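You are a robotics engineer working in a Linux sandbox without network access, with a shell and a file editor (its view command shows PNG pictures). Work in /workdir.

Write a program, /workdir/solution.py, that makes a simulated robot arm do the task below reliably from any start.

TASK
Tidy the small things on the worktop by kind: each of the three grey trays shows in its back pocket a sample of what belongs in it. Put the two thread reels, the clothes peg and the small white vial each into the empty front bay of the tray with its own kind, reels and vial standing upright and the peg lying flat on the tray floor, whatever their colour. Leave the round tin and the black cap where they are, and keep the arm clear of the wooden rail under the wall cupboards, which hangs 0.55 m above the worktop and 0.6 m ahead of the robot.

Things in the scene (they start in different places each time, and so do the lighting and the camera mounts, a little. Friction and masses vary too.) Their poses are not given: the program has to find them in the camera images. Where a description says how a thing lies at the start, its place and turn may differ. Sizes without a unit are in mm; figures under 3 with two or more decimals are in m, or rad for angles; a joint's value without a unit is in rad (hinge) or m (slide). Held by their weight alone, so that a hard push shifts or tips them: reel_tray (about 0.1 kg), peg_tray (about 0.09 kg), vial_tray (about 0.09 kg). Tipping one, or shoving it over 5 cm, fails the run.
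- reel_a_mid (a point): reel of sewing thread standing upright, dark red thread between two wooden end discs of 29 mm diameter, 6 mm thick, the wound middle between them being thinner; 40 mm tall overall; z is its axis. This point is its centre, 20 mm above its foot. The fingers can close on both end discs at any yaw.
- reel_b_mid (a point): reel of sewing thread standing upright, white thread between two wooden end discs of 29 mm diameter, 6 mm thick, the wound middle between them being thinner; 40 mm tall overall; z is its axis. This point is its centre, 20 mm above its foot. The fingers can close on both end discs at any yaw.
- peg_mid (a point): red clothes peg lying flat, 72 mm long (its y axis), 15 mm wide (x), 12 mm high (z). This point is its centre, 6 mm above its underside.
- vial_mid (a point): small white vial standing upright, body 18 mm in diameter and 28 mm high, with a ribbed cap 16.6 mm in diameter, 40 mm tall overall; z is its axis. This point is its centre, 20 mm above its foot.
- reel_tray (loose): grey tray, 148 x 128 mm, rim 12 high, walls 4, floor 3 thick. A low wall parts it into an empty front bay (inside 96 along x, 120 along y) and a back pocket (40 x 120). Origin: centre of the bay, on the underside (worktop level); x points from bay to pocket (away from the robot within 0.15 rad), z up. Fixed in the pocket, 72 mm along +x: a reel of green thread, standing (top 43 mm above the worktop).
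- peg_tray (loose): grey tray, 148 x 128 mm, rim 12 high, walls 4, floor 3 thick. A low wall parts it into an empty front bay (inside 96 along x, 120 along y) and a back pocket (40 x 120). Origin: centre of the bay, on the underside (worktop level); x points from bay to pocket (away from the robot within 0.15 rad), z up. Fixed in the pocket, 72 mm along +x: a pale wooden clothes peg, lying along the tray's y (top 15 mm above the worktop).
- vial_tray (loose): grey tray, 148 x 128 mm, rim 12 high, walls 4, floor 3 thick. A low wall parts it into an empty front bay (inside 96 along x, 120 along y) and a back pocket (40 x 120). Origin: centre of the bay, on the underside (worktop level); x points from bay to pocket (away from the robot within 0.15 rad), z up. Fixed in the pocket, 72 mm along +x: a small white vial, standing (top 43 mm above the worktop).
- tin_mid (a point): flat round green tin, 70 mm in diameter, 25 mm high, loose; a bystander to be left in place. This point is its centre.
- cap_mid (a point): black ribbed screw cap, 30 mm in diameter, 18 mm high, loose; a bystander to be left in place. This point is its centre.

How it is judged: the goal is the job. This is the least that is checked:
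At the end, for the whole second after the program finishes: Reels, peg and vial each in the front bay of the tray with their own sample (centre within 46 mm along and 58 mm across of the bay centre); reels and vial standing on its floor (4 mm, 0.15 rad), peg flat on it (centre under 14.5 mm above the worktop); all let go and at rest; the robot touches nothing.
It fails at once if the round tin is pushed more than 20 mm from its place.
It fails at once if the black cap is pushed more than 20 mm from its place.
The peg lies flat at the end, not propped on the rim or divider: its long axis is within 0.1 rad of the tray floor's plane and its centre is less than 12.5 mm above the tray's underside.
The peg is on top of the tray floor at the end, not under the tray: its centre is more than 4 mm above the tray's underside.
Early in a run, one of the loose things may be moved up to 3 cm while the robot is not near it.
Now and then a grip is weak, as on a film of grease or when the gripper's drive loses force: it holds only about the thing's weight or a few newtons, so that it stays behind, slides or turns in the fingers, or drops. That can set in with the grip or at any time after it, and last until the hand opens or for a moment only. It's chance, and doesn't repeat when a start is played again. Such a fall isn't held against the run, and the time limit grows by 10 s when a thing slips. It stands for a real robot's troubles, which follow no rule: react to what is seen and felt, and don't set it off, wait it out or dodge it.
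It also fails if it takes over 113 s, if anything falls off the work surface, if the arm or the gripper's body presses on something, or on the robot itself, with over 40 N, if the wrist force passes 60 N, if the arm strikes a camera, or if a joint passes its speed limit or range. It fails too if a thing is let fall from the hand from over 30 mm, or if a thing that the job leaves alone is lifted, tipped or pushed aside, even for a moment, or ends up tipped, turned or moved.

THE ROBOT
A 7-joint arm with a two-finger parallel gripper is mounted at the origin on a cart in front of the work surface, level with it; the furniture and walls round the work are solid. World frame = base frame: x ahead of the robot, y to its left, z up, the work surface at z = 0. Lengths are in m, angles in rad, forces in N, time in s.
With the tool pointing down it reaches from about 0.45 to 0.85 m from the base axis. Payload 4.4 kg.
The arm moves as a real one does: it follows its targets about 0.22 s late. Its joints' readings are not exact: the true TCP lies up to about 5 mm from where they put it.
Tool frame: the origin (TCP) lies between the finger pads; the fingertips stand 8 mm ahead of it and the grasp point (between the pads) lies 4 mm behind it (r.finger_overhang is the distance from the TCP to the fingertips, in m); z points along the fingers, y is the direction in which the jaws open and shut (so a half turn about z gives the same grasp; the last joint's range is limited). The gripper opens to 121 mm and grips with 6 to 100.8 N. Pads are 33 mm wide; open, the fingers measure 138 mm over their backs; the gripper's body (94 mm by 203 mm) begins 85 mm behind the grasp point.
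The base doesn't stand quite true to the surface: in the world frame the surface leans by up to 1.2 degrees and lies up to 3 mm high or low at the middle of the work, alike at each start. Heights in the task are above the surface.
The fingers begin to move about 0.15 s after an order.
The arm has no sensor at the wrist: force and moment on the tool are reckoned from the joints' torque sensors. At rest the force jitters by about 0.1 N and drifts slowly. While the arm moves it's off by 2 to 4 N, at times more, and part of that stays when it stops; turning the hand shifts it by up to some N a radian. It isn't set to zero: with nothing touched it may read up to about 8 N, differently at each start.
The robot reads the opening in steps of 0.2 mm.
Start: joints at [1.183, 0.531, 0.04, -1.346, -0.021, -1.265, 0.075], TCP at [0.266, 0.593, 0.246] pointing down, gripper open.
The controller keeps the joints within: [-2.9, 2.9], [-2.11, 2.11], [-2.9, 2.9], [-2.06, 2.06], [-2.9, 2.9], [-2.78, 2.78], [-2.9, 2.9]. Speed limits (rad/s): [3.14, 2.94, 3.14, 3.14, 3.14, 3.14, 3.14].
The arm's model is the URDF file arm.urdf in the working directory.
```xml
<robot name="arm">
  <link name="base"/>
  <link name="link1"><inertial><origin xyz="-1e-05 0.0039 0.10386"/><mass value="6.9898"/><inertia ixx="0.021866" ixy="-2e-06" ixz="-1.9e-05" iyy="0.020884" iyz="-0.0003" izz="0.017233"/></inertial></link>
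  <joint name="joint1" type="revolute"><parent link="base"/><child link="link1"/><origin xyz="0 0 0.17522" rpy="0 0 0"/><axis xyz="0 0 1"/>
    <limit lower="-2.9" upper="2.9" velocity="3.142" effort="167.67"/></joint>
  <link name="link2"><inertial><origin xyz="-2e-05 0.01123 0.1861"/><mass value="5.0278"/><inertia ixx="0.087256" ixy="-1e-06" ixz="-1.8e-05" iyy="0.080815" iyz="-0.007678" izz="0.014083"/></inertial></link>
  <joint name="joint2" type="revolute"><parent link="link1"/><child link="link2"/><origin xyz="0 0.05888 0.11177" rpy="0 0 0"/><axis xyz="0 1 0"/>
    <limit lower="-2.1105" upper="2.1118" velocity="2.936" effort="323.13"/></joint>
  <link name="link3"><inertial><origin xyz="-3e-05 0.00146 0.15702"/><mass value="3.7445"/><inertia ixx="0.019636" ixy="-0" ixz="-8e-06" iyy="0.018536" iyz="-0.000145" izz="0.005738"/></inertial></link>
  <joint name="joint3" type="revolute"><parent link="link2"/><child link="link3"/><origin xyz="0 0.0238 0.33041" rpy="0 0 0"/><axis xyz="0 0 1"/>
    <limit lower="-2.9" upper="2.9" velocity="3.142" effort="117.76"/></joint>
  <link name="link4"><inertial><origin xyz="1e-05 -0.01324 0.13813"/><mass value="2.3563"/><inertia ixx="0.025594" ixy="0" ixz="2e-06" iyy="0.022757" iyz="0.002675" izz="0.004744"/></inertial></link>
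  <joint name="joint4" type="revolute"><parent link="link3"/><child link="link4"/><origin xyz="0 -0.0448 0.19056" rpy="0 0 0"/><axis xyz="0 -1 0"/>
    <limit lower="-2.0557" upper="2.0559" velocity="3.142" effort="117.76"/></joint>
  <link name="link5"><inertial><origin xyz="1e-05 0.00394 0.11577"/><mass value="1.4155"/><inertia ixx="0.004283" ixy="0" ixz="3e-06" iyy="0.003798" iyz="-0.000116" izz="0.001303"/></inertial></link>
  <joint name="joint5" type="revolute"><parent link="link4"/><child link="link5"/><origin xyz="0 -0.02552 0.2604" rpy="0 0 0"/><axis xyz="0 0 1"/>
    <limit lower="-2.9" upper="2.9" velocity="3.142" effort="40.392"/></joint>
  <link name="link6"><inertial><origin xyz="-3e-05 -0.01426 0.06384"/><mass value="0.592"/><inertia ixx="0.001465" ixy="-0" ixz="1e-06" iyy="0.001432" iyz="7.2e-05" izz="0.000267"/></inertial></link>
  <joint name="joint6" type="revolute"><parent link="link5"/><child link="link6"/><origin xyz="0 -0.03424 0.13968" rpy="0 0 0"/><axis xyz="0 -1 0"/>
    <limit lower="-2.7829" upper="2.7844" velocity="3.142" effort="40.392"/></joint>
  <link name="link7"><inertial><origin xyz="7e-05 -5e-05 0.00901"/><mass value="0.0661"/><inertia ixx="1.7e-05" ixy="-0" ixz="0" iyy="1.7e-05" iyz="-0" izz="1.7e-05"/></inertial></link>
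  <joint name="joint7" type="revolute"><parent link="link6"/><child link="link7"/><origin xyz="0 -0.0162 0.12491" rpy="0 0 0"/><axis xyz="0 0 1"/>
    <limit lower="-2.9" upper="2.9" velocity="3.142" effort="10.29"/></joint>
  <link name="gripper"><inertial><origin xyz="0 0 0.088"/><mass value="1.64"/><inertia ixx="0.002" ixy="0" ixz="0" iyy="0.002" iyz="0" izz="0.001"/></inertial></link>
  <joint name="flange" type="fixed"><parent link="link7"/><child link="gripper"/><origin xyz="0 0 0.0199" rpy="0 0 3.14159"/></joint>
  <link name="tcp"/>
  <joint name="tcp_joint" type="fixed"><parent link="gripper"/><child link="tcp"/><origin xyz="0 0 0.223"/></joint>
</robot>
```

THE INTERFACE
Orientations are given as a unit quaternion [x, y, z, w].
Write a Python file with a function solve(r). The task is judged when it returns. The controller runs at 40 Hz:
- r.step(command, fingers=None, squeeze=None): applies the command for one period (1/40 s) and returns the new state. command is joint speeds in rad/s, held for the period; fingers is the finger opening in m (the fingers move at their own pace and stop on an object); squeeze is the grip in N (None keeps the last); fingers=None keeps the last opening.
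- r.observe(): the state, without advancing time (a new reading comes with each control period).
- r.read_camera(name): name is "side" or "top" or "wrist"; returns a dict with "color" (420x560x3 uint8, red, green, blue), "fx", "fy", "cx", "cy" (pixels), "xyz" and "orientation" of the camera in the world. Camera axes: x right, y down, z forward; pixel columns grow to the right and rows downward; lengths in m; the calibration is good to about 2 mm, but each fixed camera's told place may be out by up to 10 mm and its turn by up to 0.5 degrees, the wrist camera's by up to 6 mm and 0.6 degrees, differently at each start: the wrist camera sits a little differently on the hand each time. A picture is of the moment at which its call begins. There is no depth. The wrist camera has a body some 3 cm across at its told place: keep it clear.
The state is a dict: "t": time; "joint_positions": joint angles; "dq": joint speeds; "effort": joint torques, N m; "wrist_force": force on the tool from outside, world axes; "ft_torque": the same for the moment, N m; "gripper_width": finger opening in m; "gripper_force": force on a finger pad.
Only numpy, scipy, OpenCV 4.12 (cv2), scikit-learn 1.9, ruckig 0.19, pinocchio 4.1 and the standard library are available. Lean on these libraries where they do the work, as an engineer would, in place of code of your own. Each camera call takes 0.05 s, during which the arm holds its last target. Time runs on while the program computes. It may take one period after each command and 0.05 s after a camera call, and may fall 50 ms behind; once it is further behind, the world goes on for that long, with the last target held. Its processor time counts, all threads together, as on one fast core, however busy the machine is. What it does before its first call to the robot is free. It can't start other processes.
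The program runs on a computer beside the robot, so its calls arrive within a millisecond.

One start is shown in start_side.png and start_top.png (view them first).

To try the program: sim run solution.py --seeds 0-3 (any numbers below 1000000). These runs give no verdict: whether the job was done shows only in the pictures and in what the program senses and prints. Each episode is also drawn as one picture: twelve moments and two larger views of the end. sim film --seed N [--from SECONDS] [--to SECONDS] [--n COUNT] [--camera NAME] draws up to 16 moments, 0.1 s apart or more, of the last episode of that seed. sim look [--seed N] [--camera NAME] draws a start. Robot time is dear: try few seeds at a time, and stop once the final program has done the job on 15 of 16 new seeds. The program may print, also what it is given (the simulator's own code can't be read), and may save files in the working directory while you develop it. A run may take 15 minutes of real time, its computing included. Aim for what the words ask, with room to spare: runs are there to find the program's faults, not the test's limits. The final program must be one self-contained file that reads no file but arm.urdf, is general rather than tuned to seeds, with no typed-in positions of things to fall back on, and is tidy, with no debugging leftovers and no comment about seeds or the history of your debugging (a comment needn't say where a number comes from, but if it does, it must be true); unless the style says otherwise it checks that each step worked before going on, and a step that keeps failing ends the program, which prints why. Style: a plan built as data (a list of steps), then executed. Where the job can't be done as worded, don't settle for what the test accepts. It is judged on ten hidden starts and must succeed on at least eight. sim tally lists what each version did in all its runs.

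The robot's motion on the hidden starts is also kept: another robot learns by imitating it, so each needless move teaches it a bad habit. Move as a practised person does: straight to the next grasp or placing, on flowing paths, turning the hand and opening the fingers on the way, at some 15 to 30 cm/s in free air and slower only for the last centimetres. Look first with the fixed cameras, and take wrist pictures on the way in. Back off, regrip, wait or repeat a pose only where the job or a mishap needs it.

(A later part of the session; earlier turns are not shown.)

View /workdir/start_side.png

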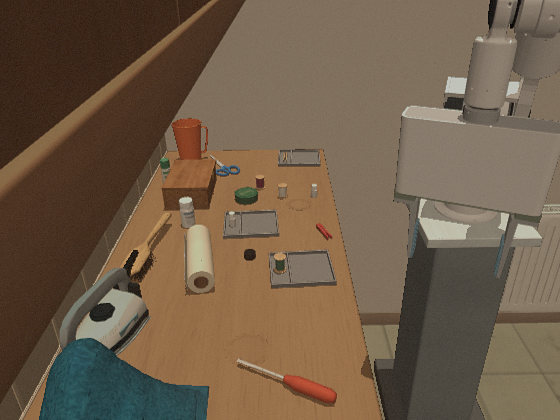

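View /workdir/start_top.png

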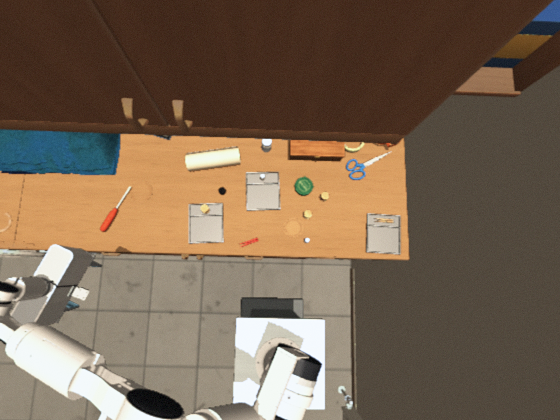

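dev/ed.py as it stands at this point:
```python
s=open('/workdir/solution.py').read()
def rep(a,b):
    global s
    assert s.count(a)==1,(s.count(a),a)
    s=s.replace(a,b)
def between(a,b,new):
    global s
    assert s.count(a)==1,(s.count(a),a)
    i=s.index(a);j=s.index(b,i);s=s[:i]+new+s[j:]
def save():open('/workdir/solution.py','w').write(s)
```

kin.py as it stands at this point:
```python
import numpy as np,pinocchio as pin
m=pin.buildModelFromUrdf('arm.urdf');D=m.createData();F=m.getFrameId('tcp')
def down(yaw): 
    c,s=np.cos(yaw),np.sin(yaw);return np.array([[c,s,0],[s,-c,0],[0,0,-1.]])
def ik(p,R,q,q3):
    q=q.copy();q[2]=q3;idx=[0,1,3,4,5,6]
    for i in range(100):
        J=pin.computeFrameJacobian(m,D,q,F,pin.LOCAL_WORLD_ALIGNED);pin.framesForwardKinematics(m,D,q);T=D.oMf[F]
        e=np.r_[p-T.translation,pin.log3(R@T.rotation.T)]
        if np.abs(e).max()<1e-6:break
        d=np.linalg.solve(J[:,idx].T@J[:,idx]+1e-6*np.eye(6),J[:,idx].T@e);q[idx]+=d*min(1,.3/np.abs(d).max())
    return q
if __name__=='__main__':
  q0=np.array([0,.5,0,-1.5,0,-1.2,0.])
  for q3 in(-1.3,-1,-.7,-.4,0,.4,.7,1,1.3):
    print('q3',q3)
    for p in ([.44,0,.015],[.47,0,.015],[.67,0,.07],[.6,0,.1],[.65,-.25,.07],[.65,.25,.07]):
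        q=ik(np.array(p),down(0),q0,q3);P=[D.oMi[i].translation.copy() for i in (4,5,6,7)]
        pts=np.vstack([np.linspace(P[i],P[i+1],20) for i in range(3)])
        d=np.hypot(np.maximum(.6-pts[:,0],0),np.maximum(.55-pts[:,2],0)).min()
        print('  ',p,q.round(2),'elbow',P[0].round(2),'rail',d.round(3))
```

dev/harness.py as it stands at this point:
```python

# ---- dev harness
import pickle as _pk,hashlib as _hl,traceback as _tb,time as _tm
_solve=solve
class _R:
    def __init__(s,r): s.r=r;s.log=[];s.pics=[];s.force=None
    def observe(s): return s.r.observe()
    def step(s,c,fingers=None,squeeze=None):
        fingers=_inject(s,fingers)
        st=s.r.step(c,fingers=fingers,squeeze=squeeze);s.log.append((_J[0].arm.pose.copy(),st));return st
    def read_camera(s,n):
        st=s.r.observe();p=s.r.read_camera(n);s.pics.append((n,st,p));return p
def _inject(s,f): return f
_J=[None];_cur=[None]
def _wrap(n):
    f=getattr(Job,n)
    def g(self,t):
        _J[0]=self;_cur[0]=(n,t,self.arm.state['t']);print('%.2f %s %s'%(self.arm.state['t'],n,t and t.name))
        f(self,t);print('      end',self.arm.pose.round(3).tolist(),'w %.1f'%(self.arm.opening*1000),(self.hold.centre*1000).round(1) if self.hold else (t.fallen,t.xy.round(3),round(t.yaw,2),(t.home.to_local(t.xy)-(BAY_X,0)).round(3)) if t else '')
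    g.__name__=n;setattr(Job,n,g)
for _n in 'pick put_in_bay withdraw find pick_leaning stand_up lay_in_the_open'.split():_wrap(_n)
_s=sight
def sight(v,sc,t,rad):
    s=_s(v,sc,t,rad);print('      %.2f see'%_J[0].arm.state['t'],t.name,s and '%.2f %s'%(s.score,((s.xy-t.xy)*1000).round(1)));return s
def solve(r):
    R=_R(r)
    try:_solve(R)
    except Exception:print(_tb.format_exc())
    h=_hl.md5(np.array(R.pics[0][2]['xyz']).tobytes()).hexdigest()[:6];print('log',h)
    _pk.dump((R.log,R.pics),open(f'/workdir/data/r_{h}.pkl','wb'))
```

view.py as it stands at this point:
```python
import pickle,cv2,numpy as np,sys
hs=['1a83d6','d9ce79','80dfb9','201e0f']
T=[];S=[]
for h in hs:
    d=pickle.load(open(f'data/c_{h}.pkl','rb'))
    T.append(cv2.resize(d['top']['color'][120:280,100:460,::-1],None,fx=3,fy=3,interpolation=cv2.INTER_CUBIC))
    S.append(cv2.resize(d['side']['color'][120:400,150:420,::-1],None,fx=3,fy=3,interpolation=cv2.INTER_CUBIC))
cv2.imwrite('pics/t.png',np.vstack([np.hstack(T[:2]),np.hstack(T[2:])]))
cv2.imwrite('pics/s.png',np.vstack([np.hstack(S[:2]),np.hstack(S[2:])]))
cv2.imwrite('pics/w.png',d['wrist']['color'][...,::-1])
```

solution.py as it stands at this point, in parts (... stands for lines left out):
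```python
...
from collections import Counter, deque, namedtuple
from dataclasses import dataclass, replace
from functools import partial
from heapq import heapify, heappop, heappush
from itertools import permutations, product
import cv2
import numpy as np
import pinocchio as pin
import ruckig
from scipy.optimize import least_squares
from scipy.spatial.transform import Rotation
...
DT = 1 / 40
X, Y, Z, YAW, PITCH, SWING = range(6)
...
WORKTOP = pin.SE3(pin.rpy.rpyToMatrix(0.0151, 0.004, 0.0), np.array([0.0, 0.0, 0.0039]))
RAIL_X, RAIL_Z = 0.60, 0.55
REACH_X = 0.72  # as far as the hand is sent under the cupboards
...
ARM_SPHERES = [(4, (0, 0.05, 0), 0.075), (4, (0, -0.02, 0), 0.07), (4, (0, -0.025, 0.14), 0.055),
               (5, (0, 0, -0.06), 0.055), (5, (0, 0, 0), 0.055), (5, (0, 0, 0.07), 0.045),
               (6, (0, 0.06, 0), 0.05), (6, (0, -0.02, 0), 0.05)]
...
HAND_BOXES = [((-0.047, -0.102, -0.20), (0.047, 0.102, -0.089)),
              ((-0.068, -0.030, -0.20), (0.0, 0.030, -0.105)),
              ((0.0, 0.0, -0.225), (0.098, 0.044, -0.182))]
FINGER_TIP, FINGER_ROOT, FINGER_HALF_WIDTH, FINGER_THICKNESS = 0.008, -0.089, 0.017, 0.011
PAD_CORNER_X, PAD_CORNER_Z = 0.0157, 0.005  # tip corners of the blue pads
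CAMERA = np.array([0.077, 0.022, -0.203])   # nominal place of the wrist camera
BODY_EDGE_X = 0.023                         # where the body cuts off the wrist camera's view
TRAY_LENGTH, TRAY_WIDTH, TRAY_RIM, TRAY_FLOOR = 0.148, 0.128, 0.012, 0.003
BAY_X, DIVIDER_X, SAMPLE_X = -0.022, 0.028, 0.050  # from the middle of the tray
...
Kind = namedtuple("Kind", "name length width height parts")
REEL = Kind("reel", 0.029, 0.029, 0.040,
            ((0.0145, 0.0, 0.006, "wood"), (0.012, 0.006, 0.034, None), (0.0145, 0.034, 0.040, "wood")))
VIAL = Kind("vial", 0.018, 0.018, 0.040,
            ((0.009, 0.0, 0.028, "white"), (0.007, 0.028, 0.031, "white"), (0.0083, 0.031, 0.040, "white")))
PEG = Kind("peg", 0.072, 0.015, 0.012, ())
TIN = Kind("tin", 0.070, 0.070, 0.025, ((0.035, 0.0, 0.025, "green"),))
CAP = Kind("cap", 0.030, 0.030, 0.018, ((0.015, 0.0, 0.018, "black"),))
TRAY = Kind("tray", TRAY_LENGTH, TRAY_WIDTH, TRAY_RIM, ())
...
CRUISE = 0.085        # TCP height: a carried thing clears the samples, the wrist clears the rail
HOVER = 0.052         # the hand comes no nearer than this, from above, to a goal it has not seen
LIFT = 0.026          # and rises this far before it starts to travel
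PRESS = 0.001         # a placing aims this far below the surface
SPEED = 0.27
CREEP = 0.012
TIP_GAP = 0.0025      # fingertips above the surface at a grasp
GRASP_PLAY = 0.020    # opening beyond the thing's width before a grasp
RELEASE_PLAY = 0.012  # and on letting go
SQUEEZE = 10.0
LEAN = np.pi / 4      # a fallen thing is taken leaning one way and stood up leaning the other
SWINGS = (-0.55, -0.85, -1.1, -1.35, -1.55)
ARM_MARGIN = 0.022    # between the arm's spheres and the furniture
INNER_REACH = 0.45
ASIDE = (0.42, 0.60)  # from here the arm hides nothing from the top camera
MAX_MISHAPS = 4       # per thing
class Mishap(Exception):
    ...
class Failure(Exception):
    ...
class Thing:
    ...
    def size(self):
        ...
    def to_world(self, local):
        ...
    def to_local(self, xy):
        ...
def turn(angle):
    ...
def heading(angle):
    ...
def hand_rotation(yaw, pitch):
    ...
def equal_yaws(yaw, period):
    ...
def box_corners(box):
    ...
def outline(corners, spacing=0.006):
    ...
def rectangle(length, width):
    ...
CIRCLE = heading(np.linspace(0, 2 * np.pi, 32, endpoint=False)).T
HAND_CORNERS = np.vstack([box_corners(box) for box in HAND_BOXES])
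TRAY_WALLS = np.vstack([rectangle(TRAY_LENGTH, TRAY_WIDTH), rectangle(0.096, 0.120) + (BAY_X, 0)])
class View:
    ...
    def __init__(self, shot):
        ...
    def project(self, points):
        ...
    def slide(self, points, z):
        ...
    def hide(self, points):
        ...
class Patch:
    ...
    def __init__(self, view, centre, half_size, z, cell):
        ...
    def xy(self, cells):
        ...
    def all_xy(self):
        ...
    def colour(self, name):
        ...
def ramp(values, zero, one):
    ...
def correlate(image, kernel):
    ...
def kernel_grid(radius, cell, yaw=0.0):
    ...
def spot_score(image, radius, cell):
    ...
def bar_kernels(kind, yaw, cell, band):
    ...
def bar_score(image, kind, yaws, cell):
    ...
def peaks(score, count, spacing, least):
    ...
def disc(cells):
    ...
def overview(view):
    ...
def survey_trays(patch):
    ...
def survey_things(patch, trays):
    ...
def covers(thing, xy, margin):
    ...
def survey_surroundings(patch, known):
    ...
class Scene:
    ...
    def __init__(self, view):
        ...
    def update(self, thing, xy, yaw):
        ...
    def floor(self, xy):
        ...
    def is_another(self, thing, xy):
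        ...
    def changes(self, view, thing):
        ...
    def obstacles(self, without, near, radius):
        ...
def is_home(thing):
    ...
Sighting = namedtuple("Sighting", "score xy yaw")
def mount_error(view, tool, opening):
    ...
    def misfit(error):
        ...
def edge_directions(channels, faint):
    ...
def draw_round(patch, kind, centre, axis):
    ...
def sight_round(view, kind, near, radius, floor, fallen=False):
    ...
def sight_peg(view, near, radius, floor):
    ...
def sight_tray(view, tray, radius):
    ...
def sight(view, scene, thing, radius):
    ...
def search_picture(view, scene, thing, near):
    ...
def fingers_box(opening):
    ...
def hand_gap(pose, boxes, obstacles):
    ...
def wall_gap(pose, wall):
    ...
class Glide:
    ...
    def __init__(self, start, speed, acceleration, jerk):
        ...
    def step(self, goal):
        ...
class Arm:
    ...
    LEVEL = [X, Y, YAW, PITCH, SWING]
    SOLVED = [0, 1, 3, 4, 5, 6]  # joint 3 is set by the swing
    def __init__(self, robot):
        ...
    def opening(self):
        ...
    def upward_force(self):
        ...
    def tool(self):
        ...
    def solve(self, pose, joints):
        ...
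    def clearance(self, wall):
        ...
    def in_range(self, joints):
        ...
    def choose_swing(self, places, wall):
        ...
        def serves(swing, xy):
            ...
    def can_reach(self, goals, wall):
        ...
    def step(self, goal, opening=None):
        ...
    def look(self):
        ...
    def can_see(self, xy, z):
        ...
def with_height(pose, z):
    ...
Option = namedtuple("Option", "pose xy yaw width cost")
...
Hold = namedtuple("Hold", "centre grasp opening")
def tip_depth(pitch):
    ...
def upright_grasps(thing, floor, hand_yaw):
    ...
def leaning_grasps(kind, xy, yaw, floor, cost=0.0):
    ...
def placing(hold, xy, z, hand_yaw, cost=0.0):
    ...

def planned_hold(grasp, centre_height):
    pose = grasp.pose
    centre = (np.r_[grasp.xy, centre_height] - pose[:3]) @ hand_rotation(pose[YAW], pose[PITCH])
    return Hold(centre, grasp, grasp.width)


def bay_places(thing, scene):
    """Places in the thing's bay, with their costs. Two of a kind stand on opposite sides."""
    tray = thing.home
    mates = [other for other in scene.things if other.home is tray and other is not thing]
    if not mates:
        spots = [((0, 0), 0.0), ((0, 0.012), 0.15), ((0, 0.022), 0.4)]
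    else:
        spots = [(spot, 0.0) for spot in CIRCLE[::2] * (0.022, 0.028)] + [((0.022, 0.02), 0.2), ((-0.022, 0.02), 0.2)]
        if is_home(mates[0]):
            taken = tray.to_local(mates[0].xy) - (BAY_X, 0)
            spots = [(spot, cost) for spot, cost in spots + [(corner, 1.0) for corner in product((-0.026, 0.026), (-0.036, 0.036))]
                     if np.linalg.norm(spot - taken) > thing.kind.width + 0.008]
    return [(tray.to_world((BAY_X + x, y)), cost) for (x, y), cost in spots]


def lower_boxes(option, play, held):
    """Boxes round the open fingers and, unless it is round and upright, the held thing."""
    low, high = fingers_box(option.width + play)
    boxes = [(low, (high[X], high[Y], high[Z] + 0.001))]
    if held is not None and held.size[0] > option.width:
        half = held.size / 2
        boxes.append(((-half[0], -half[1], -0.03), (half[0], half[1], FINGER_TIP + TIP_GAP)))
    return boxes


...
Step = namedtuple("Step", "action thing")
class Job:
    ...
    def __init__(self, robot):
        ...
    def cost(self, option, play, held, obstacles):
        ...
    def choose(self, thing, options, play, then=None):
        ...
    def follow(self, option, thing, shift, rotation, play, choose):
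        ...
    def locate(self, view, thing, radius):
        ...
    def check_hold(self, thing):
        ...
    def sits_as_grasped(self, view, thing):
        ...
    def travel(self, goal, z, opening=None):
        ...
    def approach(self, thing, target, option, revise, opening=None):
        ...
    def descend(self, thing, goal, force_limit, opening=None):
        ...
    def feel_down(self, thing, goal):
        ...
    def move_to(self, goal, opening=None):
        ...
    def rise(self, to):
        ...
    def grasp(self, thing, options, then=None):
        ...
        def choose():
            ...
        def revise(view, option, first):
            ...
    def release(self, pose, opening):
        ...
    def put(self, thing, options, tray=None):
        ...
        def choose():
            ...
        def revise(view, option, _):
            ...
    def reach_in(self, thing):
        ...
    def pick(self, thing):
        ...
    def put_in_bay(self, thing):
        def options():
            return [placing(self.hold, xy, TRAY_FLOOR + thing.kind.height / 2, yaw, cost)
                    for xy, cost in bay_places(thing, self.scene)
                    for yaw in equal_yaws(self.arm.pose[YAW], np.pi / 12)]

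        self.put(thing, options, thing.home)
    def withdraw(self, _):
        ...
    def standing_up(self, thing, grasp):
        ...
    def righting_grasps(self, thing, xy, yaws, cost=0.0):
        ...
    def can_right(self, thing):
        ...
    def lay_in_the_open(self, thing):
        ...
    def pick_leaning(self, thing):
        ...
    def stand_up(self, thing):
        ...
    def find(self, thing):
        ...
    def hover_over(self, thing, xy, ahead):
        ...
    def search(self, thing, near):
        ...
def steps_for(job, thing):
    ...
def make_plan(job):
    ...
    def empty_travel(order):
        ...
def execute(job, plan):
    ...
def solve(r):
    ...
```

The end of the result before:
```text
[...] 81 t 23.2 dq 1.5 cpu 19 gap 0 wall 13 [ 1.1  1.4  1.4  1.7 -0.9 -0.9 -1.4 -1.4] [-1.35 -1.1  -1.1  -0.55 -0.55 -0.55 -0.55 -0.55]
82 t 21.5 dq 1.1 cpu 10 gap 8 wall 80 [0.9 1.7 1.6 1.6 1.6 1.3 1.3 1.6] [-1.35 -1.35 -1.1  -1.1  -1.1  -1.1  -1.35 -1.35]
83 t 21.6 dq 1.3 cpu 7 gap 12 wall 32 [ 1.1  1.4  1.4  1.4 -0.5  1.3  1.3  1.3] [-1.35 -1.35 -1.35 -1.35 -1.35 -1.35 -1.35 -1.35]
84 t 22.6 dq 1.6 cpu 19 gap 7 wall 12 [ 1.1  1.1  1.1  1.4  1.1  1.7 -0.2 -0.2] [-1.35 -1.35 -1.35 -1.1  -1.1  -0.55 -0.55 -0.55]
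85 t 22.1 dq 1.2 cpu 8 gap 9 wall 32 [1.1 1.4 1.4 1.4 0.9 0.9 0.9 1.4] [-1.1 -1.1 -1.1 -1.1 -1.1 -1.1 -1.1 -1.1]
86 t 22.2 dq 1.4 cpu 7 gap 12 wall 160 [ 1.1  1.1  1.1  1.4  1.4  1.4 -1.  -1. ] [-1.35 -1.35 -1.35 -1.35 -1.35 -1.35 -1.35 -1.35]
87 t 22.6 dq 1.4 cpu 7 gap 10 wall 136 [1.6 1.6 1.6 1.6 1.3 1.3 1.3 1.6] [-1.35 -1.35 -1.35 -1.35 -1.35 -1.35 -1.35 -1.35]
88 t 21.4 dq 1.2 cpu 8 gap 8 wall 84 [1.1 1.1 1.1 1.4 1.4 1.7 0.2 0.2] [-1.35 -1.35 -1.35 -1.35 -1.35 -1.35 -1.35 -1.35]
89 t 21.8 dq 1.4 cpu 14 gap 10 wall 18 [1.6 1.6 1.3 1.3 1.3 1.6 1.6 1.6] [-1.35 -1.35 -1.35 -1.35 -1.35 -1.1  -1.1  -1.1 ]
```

```bash
cd /workdir; python3 - <<'E'
import sys;sys.path.insert(0,'dev')
from ed import *
between('''def bay_places''','''def lower_boxes''','''def bay_places(thing, scene):
    """Places in the thing's bay, with their costs. Two of a kind stand on opposite sides."""
    tray = thing.home
    mate = next((other for other in scene.things if other.home is tray and other is not thing), None)
    if mate is None:
        spots = [((0, 0), 0.0), ((0, 0.012), 0.15), ((0, 0.022), 0.4)]
    elif tray.xy[Y] - scene.wall < 0.135:  # both away from the wall, for the gripper's body
        spots = [((0.022, 0.021), 0.0), ((-0.022, 0.021), 0.0)]
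    else:
        spots = [(spot, 0.0) for spot in CIRCLE[::2] * (0.022, 0.028)]
    if mate and is_home(mate):
        taken = tray.to_local(mate.xy) - (BAY_X, 0)
        spots += [(corner, 4.0) for corner in product((-0.02, 0.02), (-0.037, 0.037))]
        spots = [(spot, cost) for spot, cost in spots if np.linalg.norm(spot - taken) > thing.kind.width + 0.008]
    return [(tray.to_world((BAY_X + x, y)), cost) for (x, y), cost in spots]


''')
rep('''                    for yaw in equal_yaws(self.arm.pose[YAW], np.pi / 12)]

        self.put''','''                    for yaw in (*equal_yaws(self.arm.pose[YAW], np.pi / 12), *equal_yaws(0.0, np.pi / 2))]

        self.put''')
save()
E
for s in 12 25 31 35 41 81 84 89; do python3 dev/mock.py $s $((s+1)); done
sed -i "s/'pick put_in_bay/'reach_in pick put_in_bay/" dev/harness.py
cat solution.py dev/harness.py > trial.py; sim run trial.py --seeds 0-1
```

```text
12 t 23.4 dq 1.2 cpu 4 gap 5 wall 23 [ 1.1  0.   0.   0.  -0.7 -0.7 -0.7 -0.7] [-1.35 -1.35 -1.35 -1.35 -1.35 -1.35 -1.35 -1.35]
25 t 21.0 dq 1.5 cpu 4 gap 6 wall 20 [ 1.1  0.  -0.3  0.  -1.2 -1.2 -1.2 -1.2] [-0.85 -0.85 -0.85 -0.85 -0.85 -0.85 -0.85 -0.85]
31 t 22.3 dq 1.1 cpu 3 gap 7 wall 29 [ 1.1  0.  -0.3 -0.3 -0.3  0.   0.   0. ] [-1.35 -1.35 -1.35 -1.35 -1.35 -1.35 -1.35 -1.35]
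35 t 20.6 dq 1.3 cpu 5 gap 5 wall 18 [1.1 1.1 1.1 0.  0.  0.  0.3 0.3] [-1.1 -1.1 -1.1 -1.1 -1.1 -1.1 -1.1 -1.1]
41 t 22.2 dq 1.2 cpu 4 gap 6 wall 22 [ 1.1  0.   0.   0.   0.   0.  -1.6 -1.6] [-1.1 -1.1 -1.1 -1.1 -1.1 -1.1 -1.1 -1.1]
81 t 21.1 dq 1.7 cpu 3 gap 7 wall 21 [ 1.1  0.   0.   0.  -0.9 -0.9 -1.4 -1.4] [-1.35 -1.35 -1.35 -1.35 -1.35 -1.35 -1.35 -1.35]
84 t 21.7 dq 1.2 cpu 4 gap 6 wall 25 [ 1.1  1.1  1.1  0.   0.   0.  -0.2 -0.2] [-1.35 -1.35 -1.35 -1.35 -1.35 -1.35 -1.35 -1.35]
89 t 21.0 dq 1.4 cpu 4 gap 4 wall 27 [ 1.6  1.6  1.3 -0.3 -0.3 -0.  -0.  -0. ] [-1.35 -1.35 -1.35 -1.35 -1.35 -1.35 -1.35 -1.35]
seed 0: ran (36.56 s, 0.18 s of it while the program computed)
  peaks (forces smoothed over 0.04 s; joint_speed as a share of its limit): {'wrist_N': 7.97, 'joint_speed': 0.5}
  printed:
    0.23 reach_in reel 2
          end [0.265, 0.596, 0.234, 1.149, 0.0, 0.04] w 121.1 (False, array([0.425, 0.269]), 0.0, array([-0.175,  0.59 ]))
    0.23 pick reel 2
          2.36 see reel 2 0.69 [-8.9 -4.8]
          2.56 see reel 2 0.63 [0. 0.]
          end [0.416, 0.264, 0.01, 1.149, 0.0, -1.35] w 25.6 [-0.8 -0.  -8.4]
    3.48 put_in_bay reel 2
          6.13 see reel tray 0.62 [2. 8.]
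    the reel 2 may have moved in the fingers: lowering it by feel
          11.06 see reel 2 0.69 [0.8 0. ]
          end [0.523, -0.321, 0.056, -0.16, -0.0, -1.35] w 41.0 (False, array([ 0.523, -0.321]), np.float64(-1.31), array([0.023, 0.021]))
    11.06 pick peg
          11.78 see peg 1.00 [ 3.5 -0.4]
          12.38 see peg 1.00 [-0.1 -1.3]
          end [0.6, -0.18, 0.01, -1.052, 0.0, -1.35] w 14.9 [-0.3  0.   5.9]
    13.23 put_in_bay peg
          15.06 see peg tray 0.65 [0. 2.]
          16.56 see peg 1.00 [ 1.7 -2.9]
          end [0.476, 0.023, 0.056, -1.052, -0.0, -1.35] w 27.0 (False, array([0.478, 0.02 ]), np.float64(2.09), array([ 0.002, -0.003]))
    16.56 pick reel 1
          17.41 see reel 1 0.68 [-2.4  1.6]
          17.93 see reel 1 0.53 [0.  0.8]
          end [0.404, -0.163, 0.01, -1.052, 0.0, -1.35] w 25.8 [-0.5  0.  -8.1]
    18.81 put_in_bay reel 1
          19.96 see reel tray 0.51 [ 0. -2.]
    the reel 1 may have moved in the fingers: lowering it by feel
          24.83 see reel 1 0.66 [ 1.6 -0.8]
          end [0.48, -0.327, 0.056, -0.267, -0.0, -1.35] w 41.0 (False, array([ 0.481, -0.327]), np.float64(0.79), array([-0.019,  0.01 ]))
    24.83 pick vial
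          25.76 see vial 0.64 [ 3.5 -1.4]
          25.76 see reel tray 0.59 [0. 0.]
          25.96 see vial 0.64 [0. 0.]
          end [0.451, -0.228, 0.01, -0.267, 0.0, -1.35] w 18.1 [-0.6 -0.  -8.3]
    26.83 put_in_bay vial
          29.91 see vial tray 0.42 [-2. -2.]
    the vial may have moved in the fingers: lowering it by feel
          34.81 see vial 0.69 [0.7 0. ]
          end [0.481, 0.482, 0.056, -0.267, -0.0, -1.35] w 29.9 (False, array([0.481, 0.482]), np.float64(0.0), array([0.001, 0.   ]))
    34.81 withdraw None
          end [0.481, 0.482, 0.085, -0.267, -0.0, -1.35] w 29.9 
    done: the reels, the peg and the vial were each seen in their bays
    log 1a83d6
seed 1: ran (34.62 s, 0.17 s of it while the program computed)
  peaks (forces smoothed over 0.04 s; joint_speed as a share of its limit): {'wrist_N': 10.28, 'joint_speed': 0.33}
  printed:
    0.22 reach_in reel 1
          end [0.265, 0.596, 0.234, 1.149, 0.0, 0.04] w 121.1 (False, array([0.595, 0.178]), 0.0, array([0.031, 0.169]))
    0.22 pick reel 1
          2.39 see reel 1 0.44 [  2.4 -14.5]
          2.84 see reel 1 0.51 [1.6 1.6]
          end [0.599, 0.165, 0.01, 1.149, 0.0, -1.1] w 25.6 [-0.7 -0.  -7.9]
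    3.74 put_in_bay reel 1
          5.29 see reel tray 0.66 [2. 0.]
    the reel 1 may have moved in the fingers: lowering it by feel
          9.82 see reel 1 0.71 [0. 0.]
          end [0.593, -0.035, 0.057, 1.571, -0.0, -1.1] w 41.0 (False, array([ 0.593, -0.036]), np.float64(0.42), array([-0.   , -0.028]))
    9.82 pick reel 2
          10.42 see reel 2 0.56 [-10.5 -14.5]
          11.07 see reel 2 0.57 [0.8 1.6]
          end [0.445, -0.07, 0.01, 1.571, 0.0, -1.1] w 25.8 [-0.2 -0.  -8. ]
    11.92 put_in_bay reel 2
          12.92 see reel tray 0.87 [0. 0.]
    the reel 2 may have moved in the fingers: lowering it by feel
          17.87 see reel 2 0.73 [0. 0.]
          end [0.586, 0.02, 0.056, 1.571, -0.0, -1.1] w 41.0 (False, array([0.586, 0.02 ]), np.float64(0.0), array([0.   , 0.028]))
    17.87 pick peg
          19.17 see peg 1.00 [-1.1  3.1]
          19.37 see peg 1.00 [-0.1  0.2]
          end [0.483, -0.161, 0.01, 1.891, 0.0, -0.55] w 14.9 [ 0.3 -0.   5.8]
    20.24 put_in_bay peg
          22.04 see peg tray 0.59 [0. 0.]
          23.52 see peg 1.00 [-0.7  3. ]
          end [0.455, -0.374, 0.056, 1.629, -0.0, -0.55] w 27.0 (False, array([ 0.455, -0.371]), np.float64(1.59), array([-0.001,  0.003]))
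    23.52 pick vial
          23.99 see vial 0.76 [-1.4  0.7]
          24.62 see vial 0.65 [0.7 0.7]
          end [0.503, -0.258, 0.01, 1.629, 0.0, -0.55] w 18.1 [ 0.2 -0.  -8.1]
    25.47 put_in_bay vial
          27.92 see vial tray 0.54 [2. 0.]
    the vial may have moved in the fingers: lowering it by feel
          32.84 see vial 0.58 [1.4 2.1]
          end [0.433, 0.282, 0.056, 1.629, -0.0, -0.55] w 29.9 (False, array([0.435, 0.284]), np.float64(0.0), array([0.001, 0.002]))
    32.84 withdraw None
          end [0.433, 0.282, 0.085, 1.629, -0.0, -0.55] w 30.1 
    done: the reels, the peg and the vial were each seen in their bays
    log d9ce79
seed 0 drawn, picture: /workdir/pics/film_10_0.png
seed 1 drawn, picture: /workdir/pics/film_10_1.png
2 run
```

```bash
cd /workdir; cat > dev/show.py <<'E'
import sys,pickle,cv2,numpy as np
log,pics=pickle.load(open(f'data/r_{sys.argv[1]}.pkl','rb'));a,b=map(float,sys.argv[2:4]);I=[]
zoom=len(sys.argv)>4
for n,st,p in pics:
    if a<=st['t']<=b:
        im=p['color'][:330,:,::-1].copy()
        if zoom:im=cv2.resize(im[190:330,140:360],None,fx=2.2,fy=2.2,interpolation=cv2.INTER_CUBIC)
        cv2.putText(im,'%.2f'%st['t'],(5,20),0,.6,(255,255,255));I.append(im)
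I=I[:20];I+=[I[0]*0]*(-len(I)%4)
cv2.imwrite('pics/w.png',np.vstack([np.hstack(I[i:i+4]) for i in range(0,len(I),4)]))
E
cat > dev/plot.py <<'E'
import sys,pickle;sys.path.insert(0,'.')
from solution import *;import kin
ims=[]
for h in sys.argv[1:]:
    log,pics=pickle.load(open(f'data/r_{h}.pkl','rb'));P=[]
    for u,s in log: pin.framesForwardKinematics(kin.m,kin.D,s['joint_positions']);P.append(WORKTOP.actInv(kin.D.oMf[kin.F]).translation.copy())
    P=np.array(P);t=np.array([s['t'] for u,s in log]);V=np.gradient(P,t,axis=0);im=np.full((420,1900,3),255,'u1');k=1880/t[-1]
    F=np.array([s['wrist_force'][2] for u,s in log]);W=np.array([s['gripper_width'] for u,s in log])
    for y in(0,100,200,300):cv2.line(im,(0,400-y),(1900,400-y),(220,220,220))
    for n,st,p in pics:cv2.line(im,(int(st['t']*k),0),(int(st['t']*k),400),(200,200,200))
    for i in range(int(t[-1])):cv2.putText(im,str(i),(int(i*k),415),0,.4,(0,0,0))
    for y,c in((np.linalg.norm(V,axis=1)*1000,(0,0,255)),(P[:,2]*2000,(255,0,0)),(W*2000,(0,160,0)),((F-np.median(F))*3+340,(0,0,0))):
        cv2.polylines(im,[np.c_[t*k,400-y].astype('i4')],False,c,1,cv2.LINE_AA)
    ims.append(im)
cv2.imwrite('pics/p.png',np.vstack(ims))
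E
python3 dev/show.py 1a83d6 1 40 z; python3 dev/plot.py 1a83d6 d9ce79; python3 -c "
import pickle
log,p=pickle.load(open('data/r_1a83d6.pkl','rb'))
print([(round(s['t'],2),round(s['gripper_width']*1000,1),round(s['gripper_force'],1)) for u,s in log if 3<s['t']<4.2])
print([(round(s['t'],2),round(s['gripper_width']*1000,1),round(s['gripper_force'],1)) for u,s in log[::8] if 4<s['t']<7])"
```

View /workdir/pics/w.png

View /workdir/pics/p.png

View /workdir/pics/film_10_1.png

```text
[(3.01, 49.0, 0.0), (3.03, 49.0, 0.0), (3.06, 49.0, 0.0), (3.08, 49.0, 0.0), (3.11, 49.0, 0.0), (3.13, 49.0, 0.0), (3.16, 49.0, 0.0), (3.18, 49.0, 0.0), (3.21, 49.0, 0.0), (3.23, 49.0, 0.0), (3.26, 47.8, 0.0), (3.28, 45.4, 0.0), (3.31, 42.4, 0.0), (3.33, 38.9, 0.0), (3.36, 35.0, 0.0), (3.38, 31.2, 0.0), (3.41, 27.2, 0.1), (3.43, 25.8, 10.1), (3.46, 25.6, 10.0), (3.48, 25.6, 10.0), (3.51, 25.6, 10.0), (3.53, 25.6, 10.0), (3.56, 25.6, 10.0), (3.58, 25.6, 10.0), (3.61, 25.6, 10.0), (3.63, 25.6, 10.0), (3.66, 25.6, 10.0), (3.68, 25.6, 10.0), (3.71, 25.6, 10.0), (3.73, 25.6, 10.0), (3.76, 25.6, 10.0), (3.78, 25.6, 10.0), (3.81, 25.6, 10.0), (3.83, 25.6, 10.0), (3.86, 25.6, 10.0), (3.88, 25.6, 10.0), (3.91, 25.6, 10.0), (3.93, 25.6, 10.0), (3.96, 25.6, 10.0), (3.98, 25.6, 10.0), (4.01, 25.6, 10.0), (4.03, 25.6, 10.0), (4.06, 25.6, 10.0), (4.08, 25.6, 10.0), (4.11, 25.6, 10.0), (4.13, 25.6, 10.0), (4.16, 25.6, 10.0), (4.18, 25.6, 10.0)]
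[(4.01, 25.6, 10.0), (4.21, 25.6, 10.0), (4.41, 25.6, 10.0), (4.61, 25.6, 10.0), (4.81, 25.6, 10.0), (5.01, 25.6, 10.0), (5.21, 25.6, 10.0), (5.41, 25.6, 10.0), (5.61, 25.6, 10.0), (5.81, 25.6, 10.0), (6.01, 25.6, 10.0), (6.26, 25.6, 10.0), (6.46, 25.6, 10.0), (6.66, 25.6, 10.0), (6.86, 25.6, 10.0)]
```

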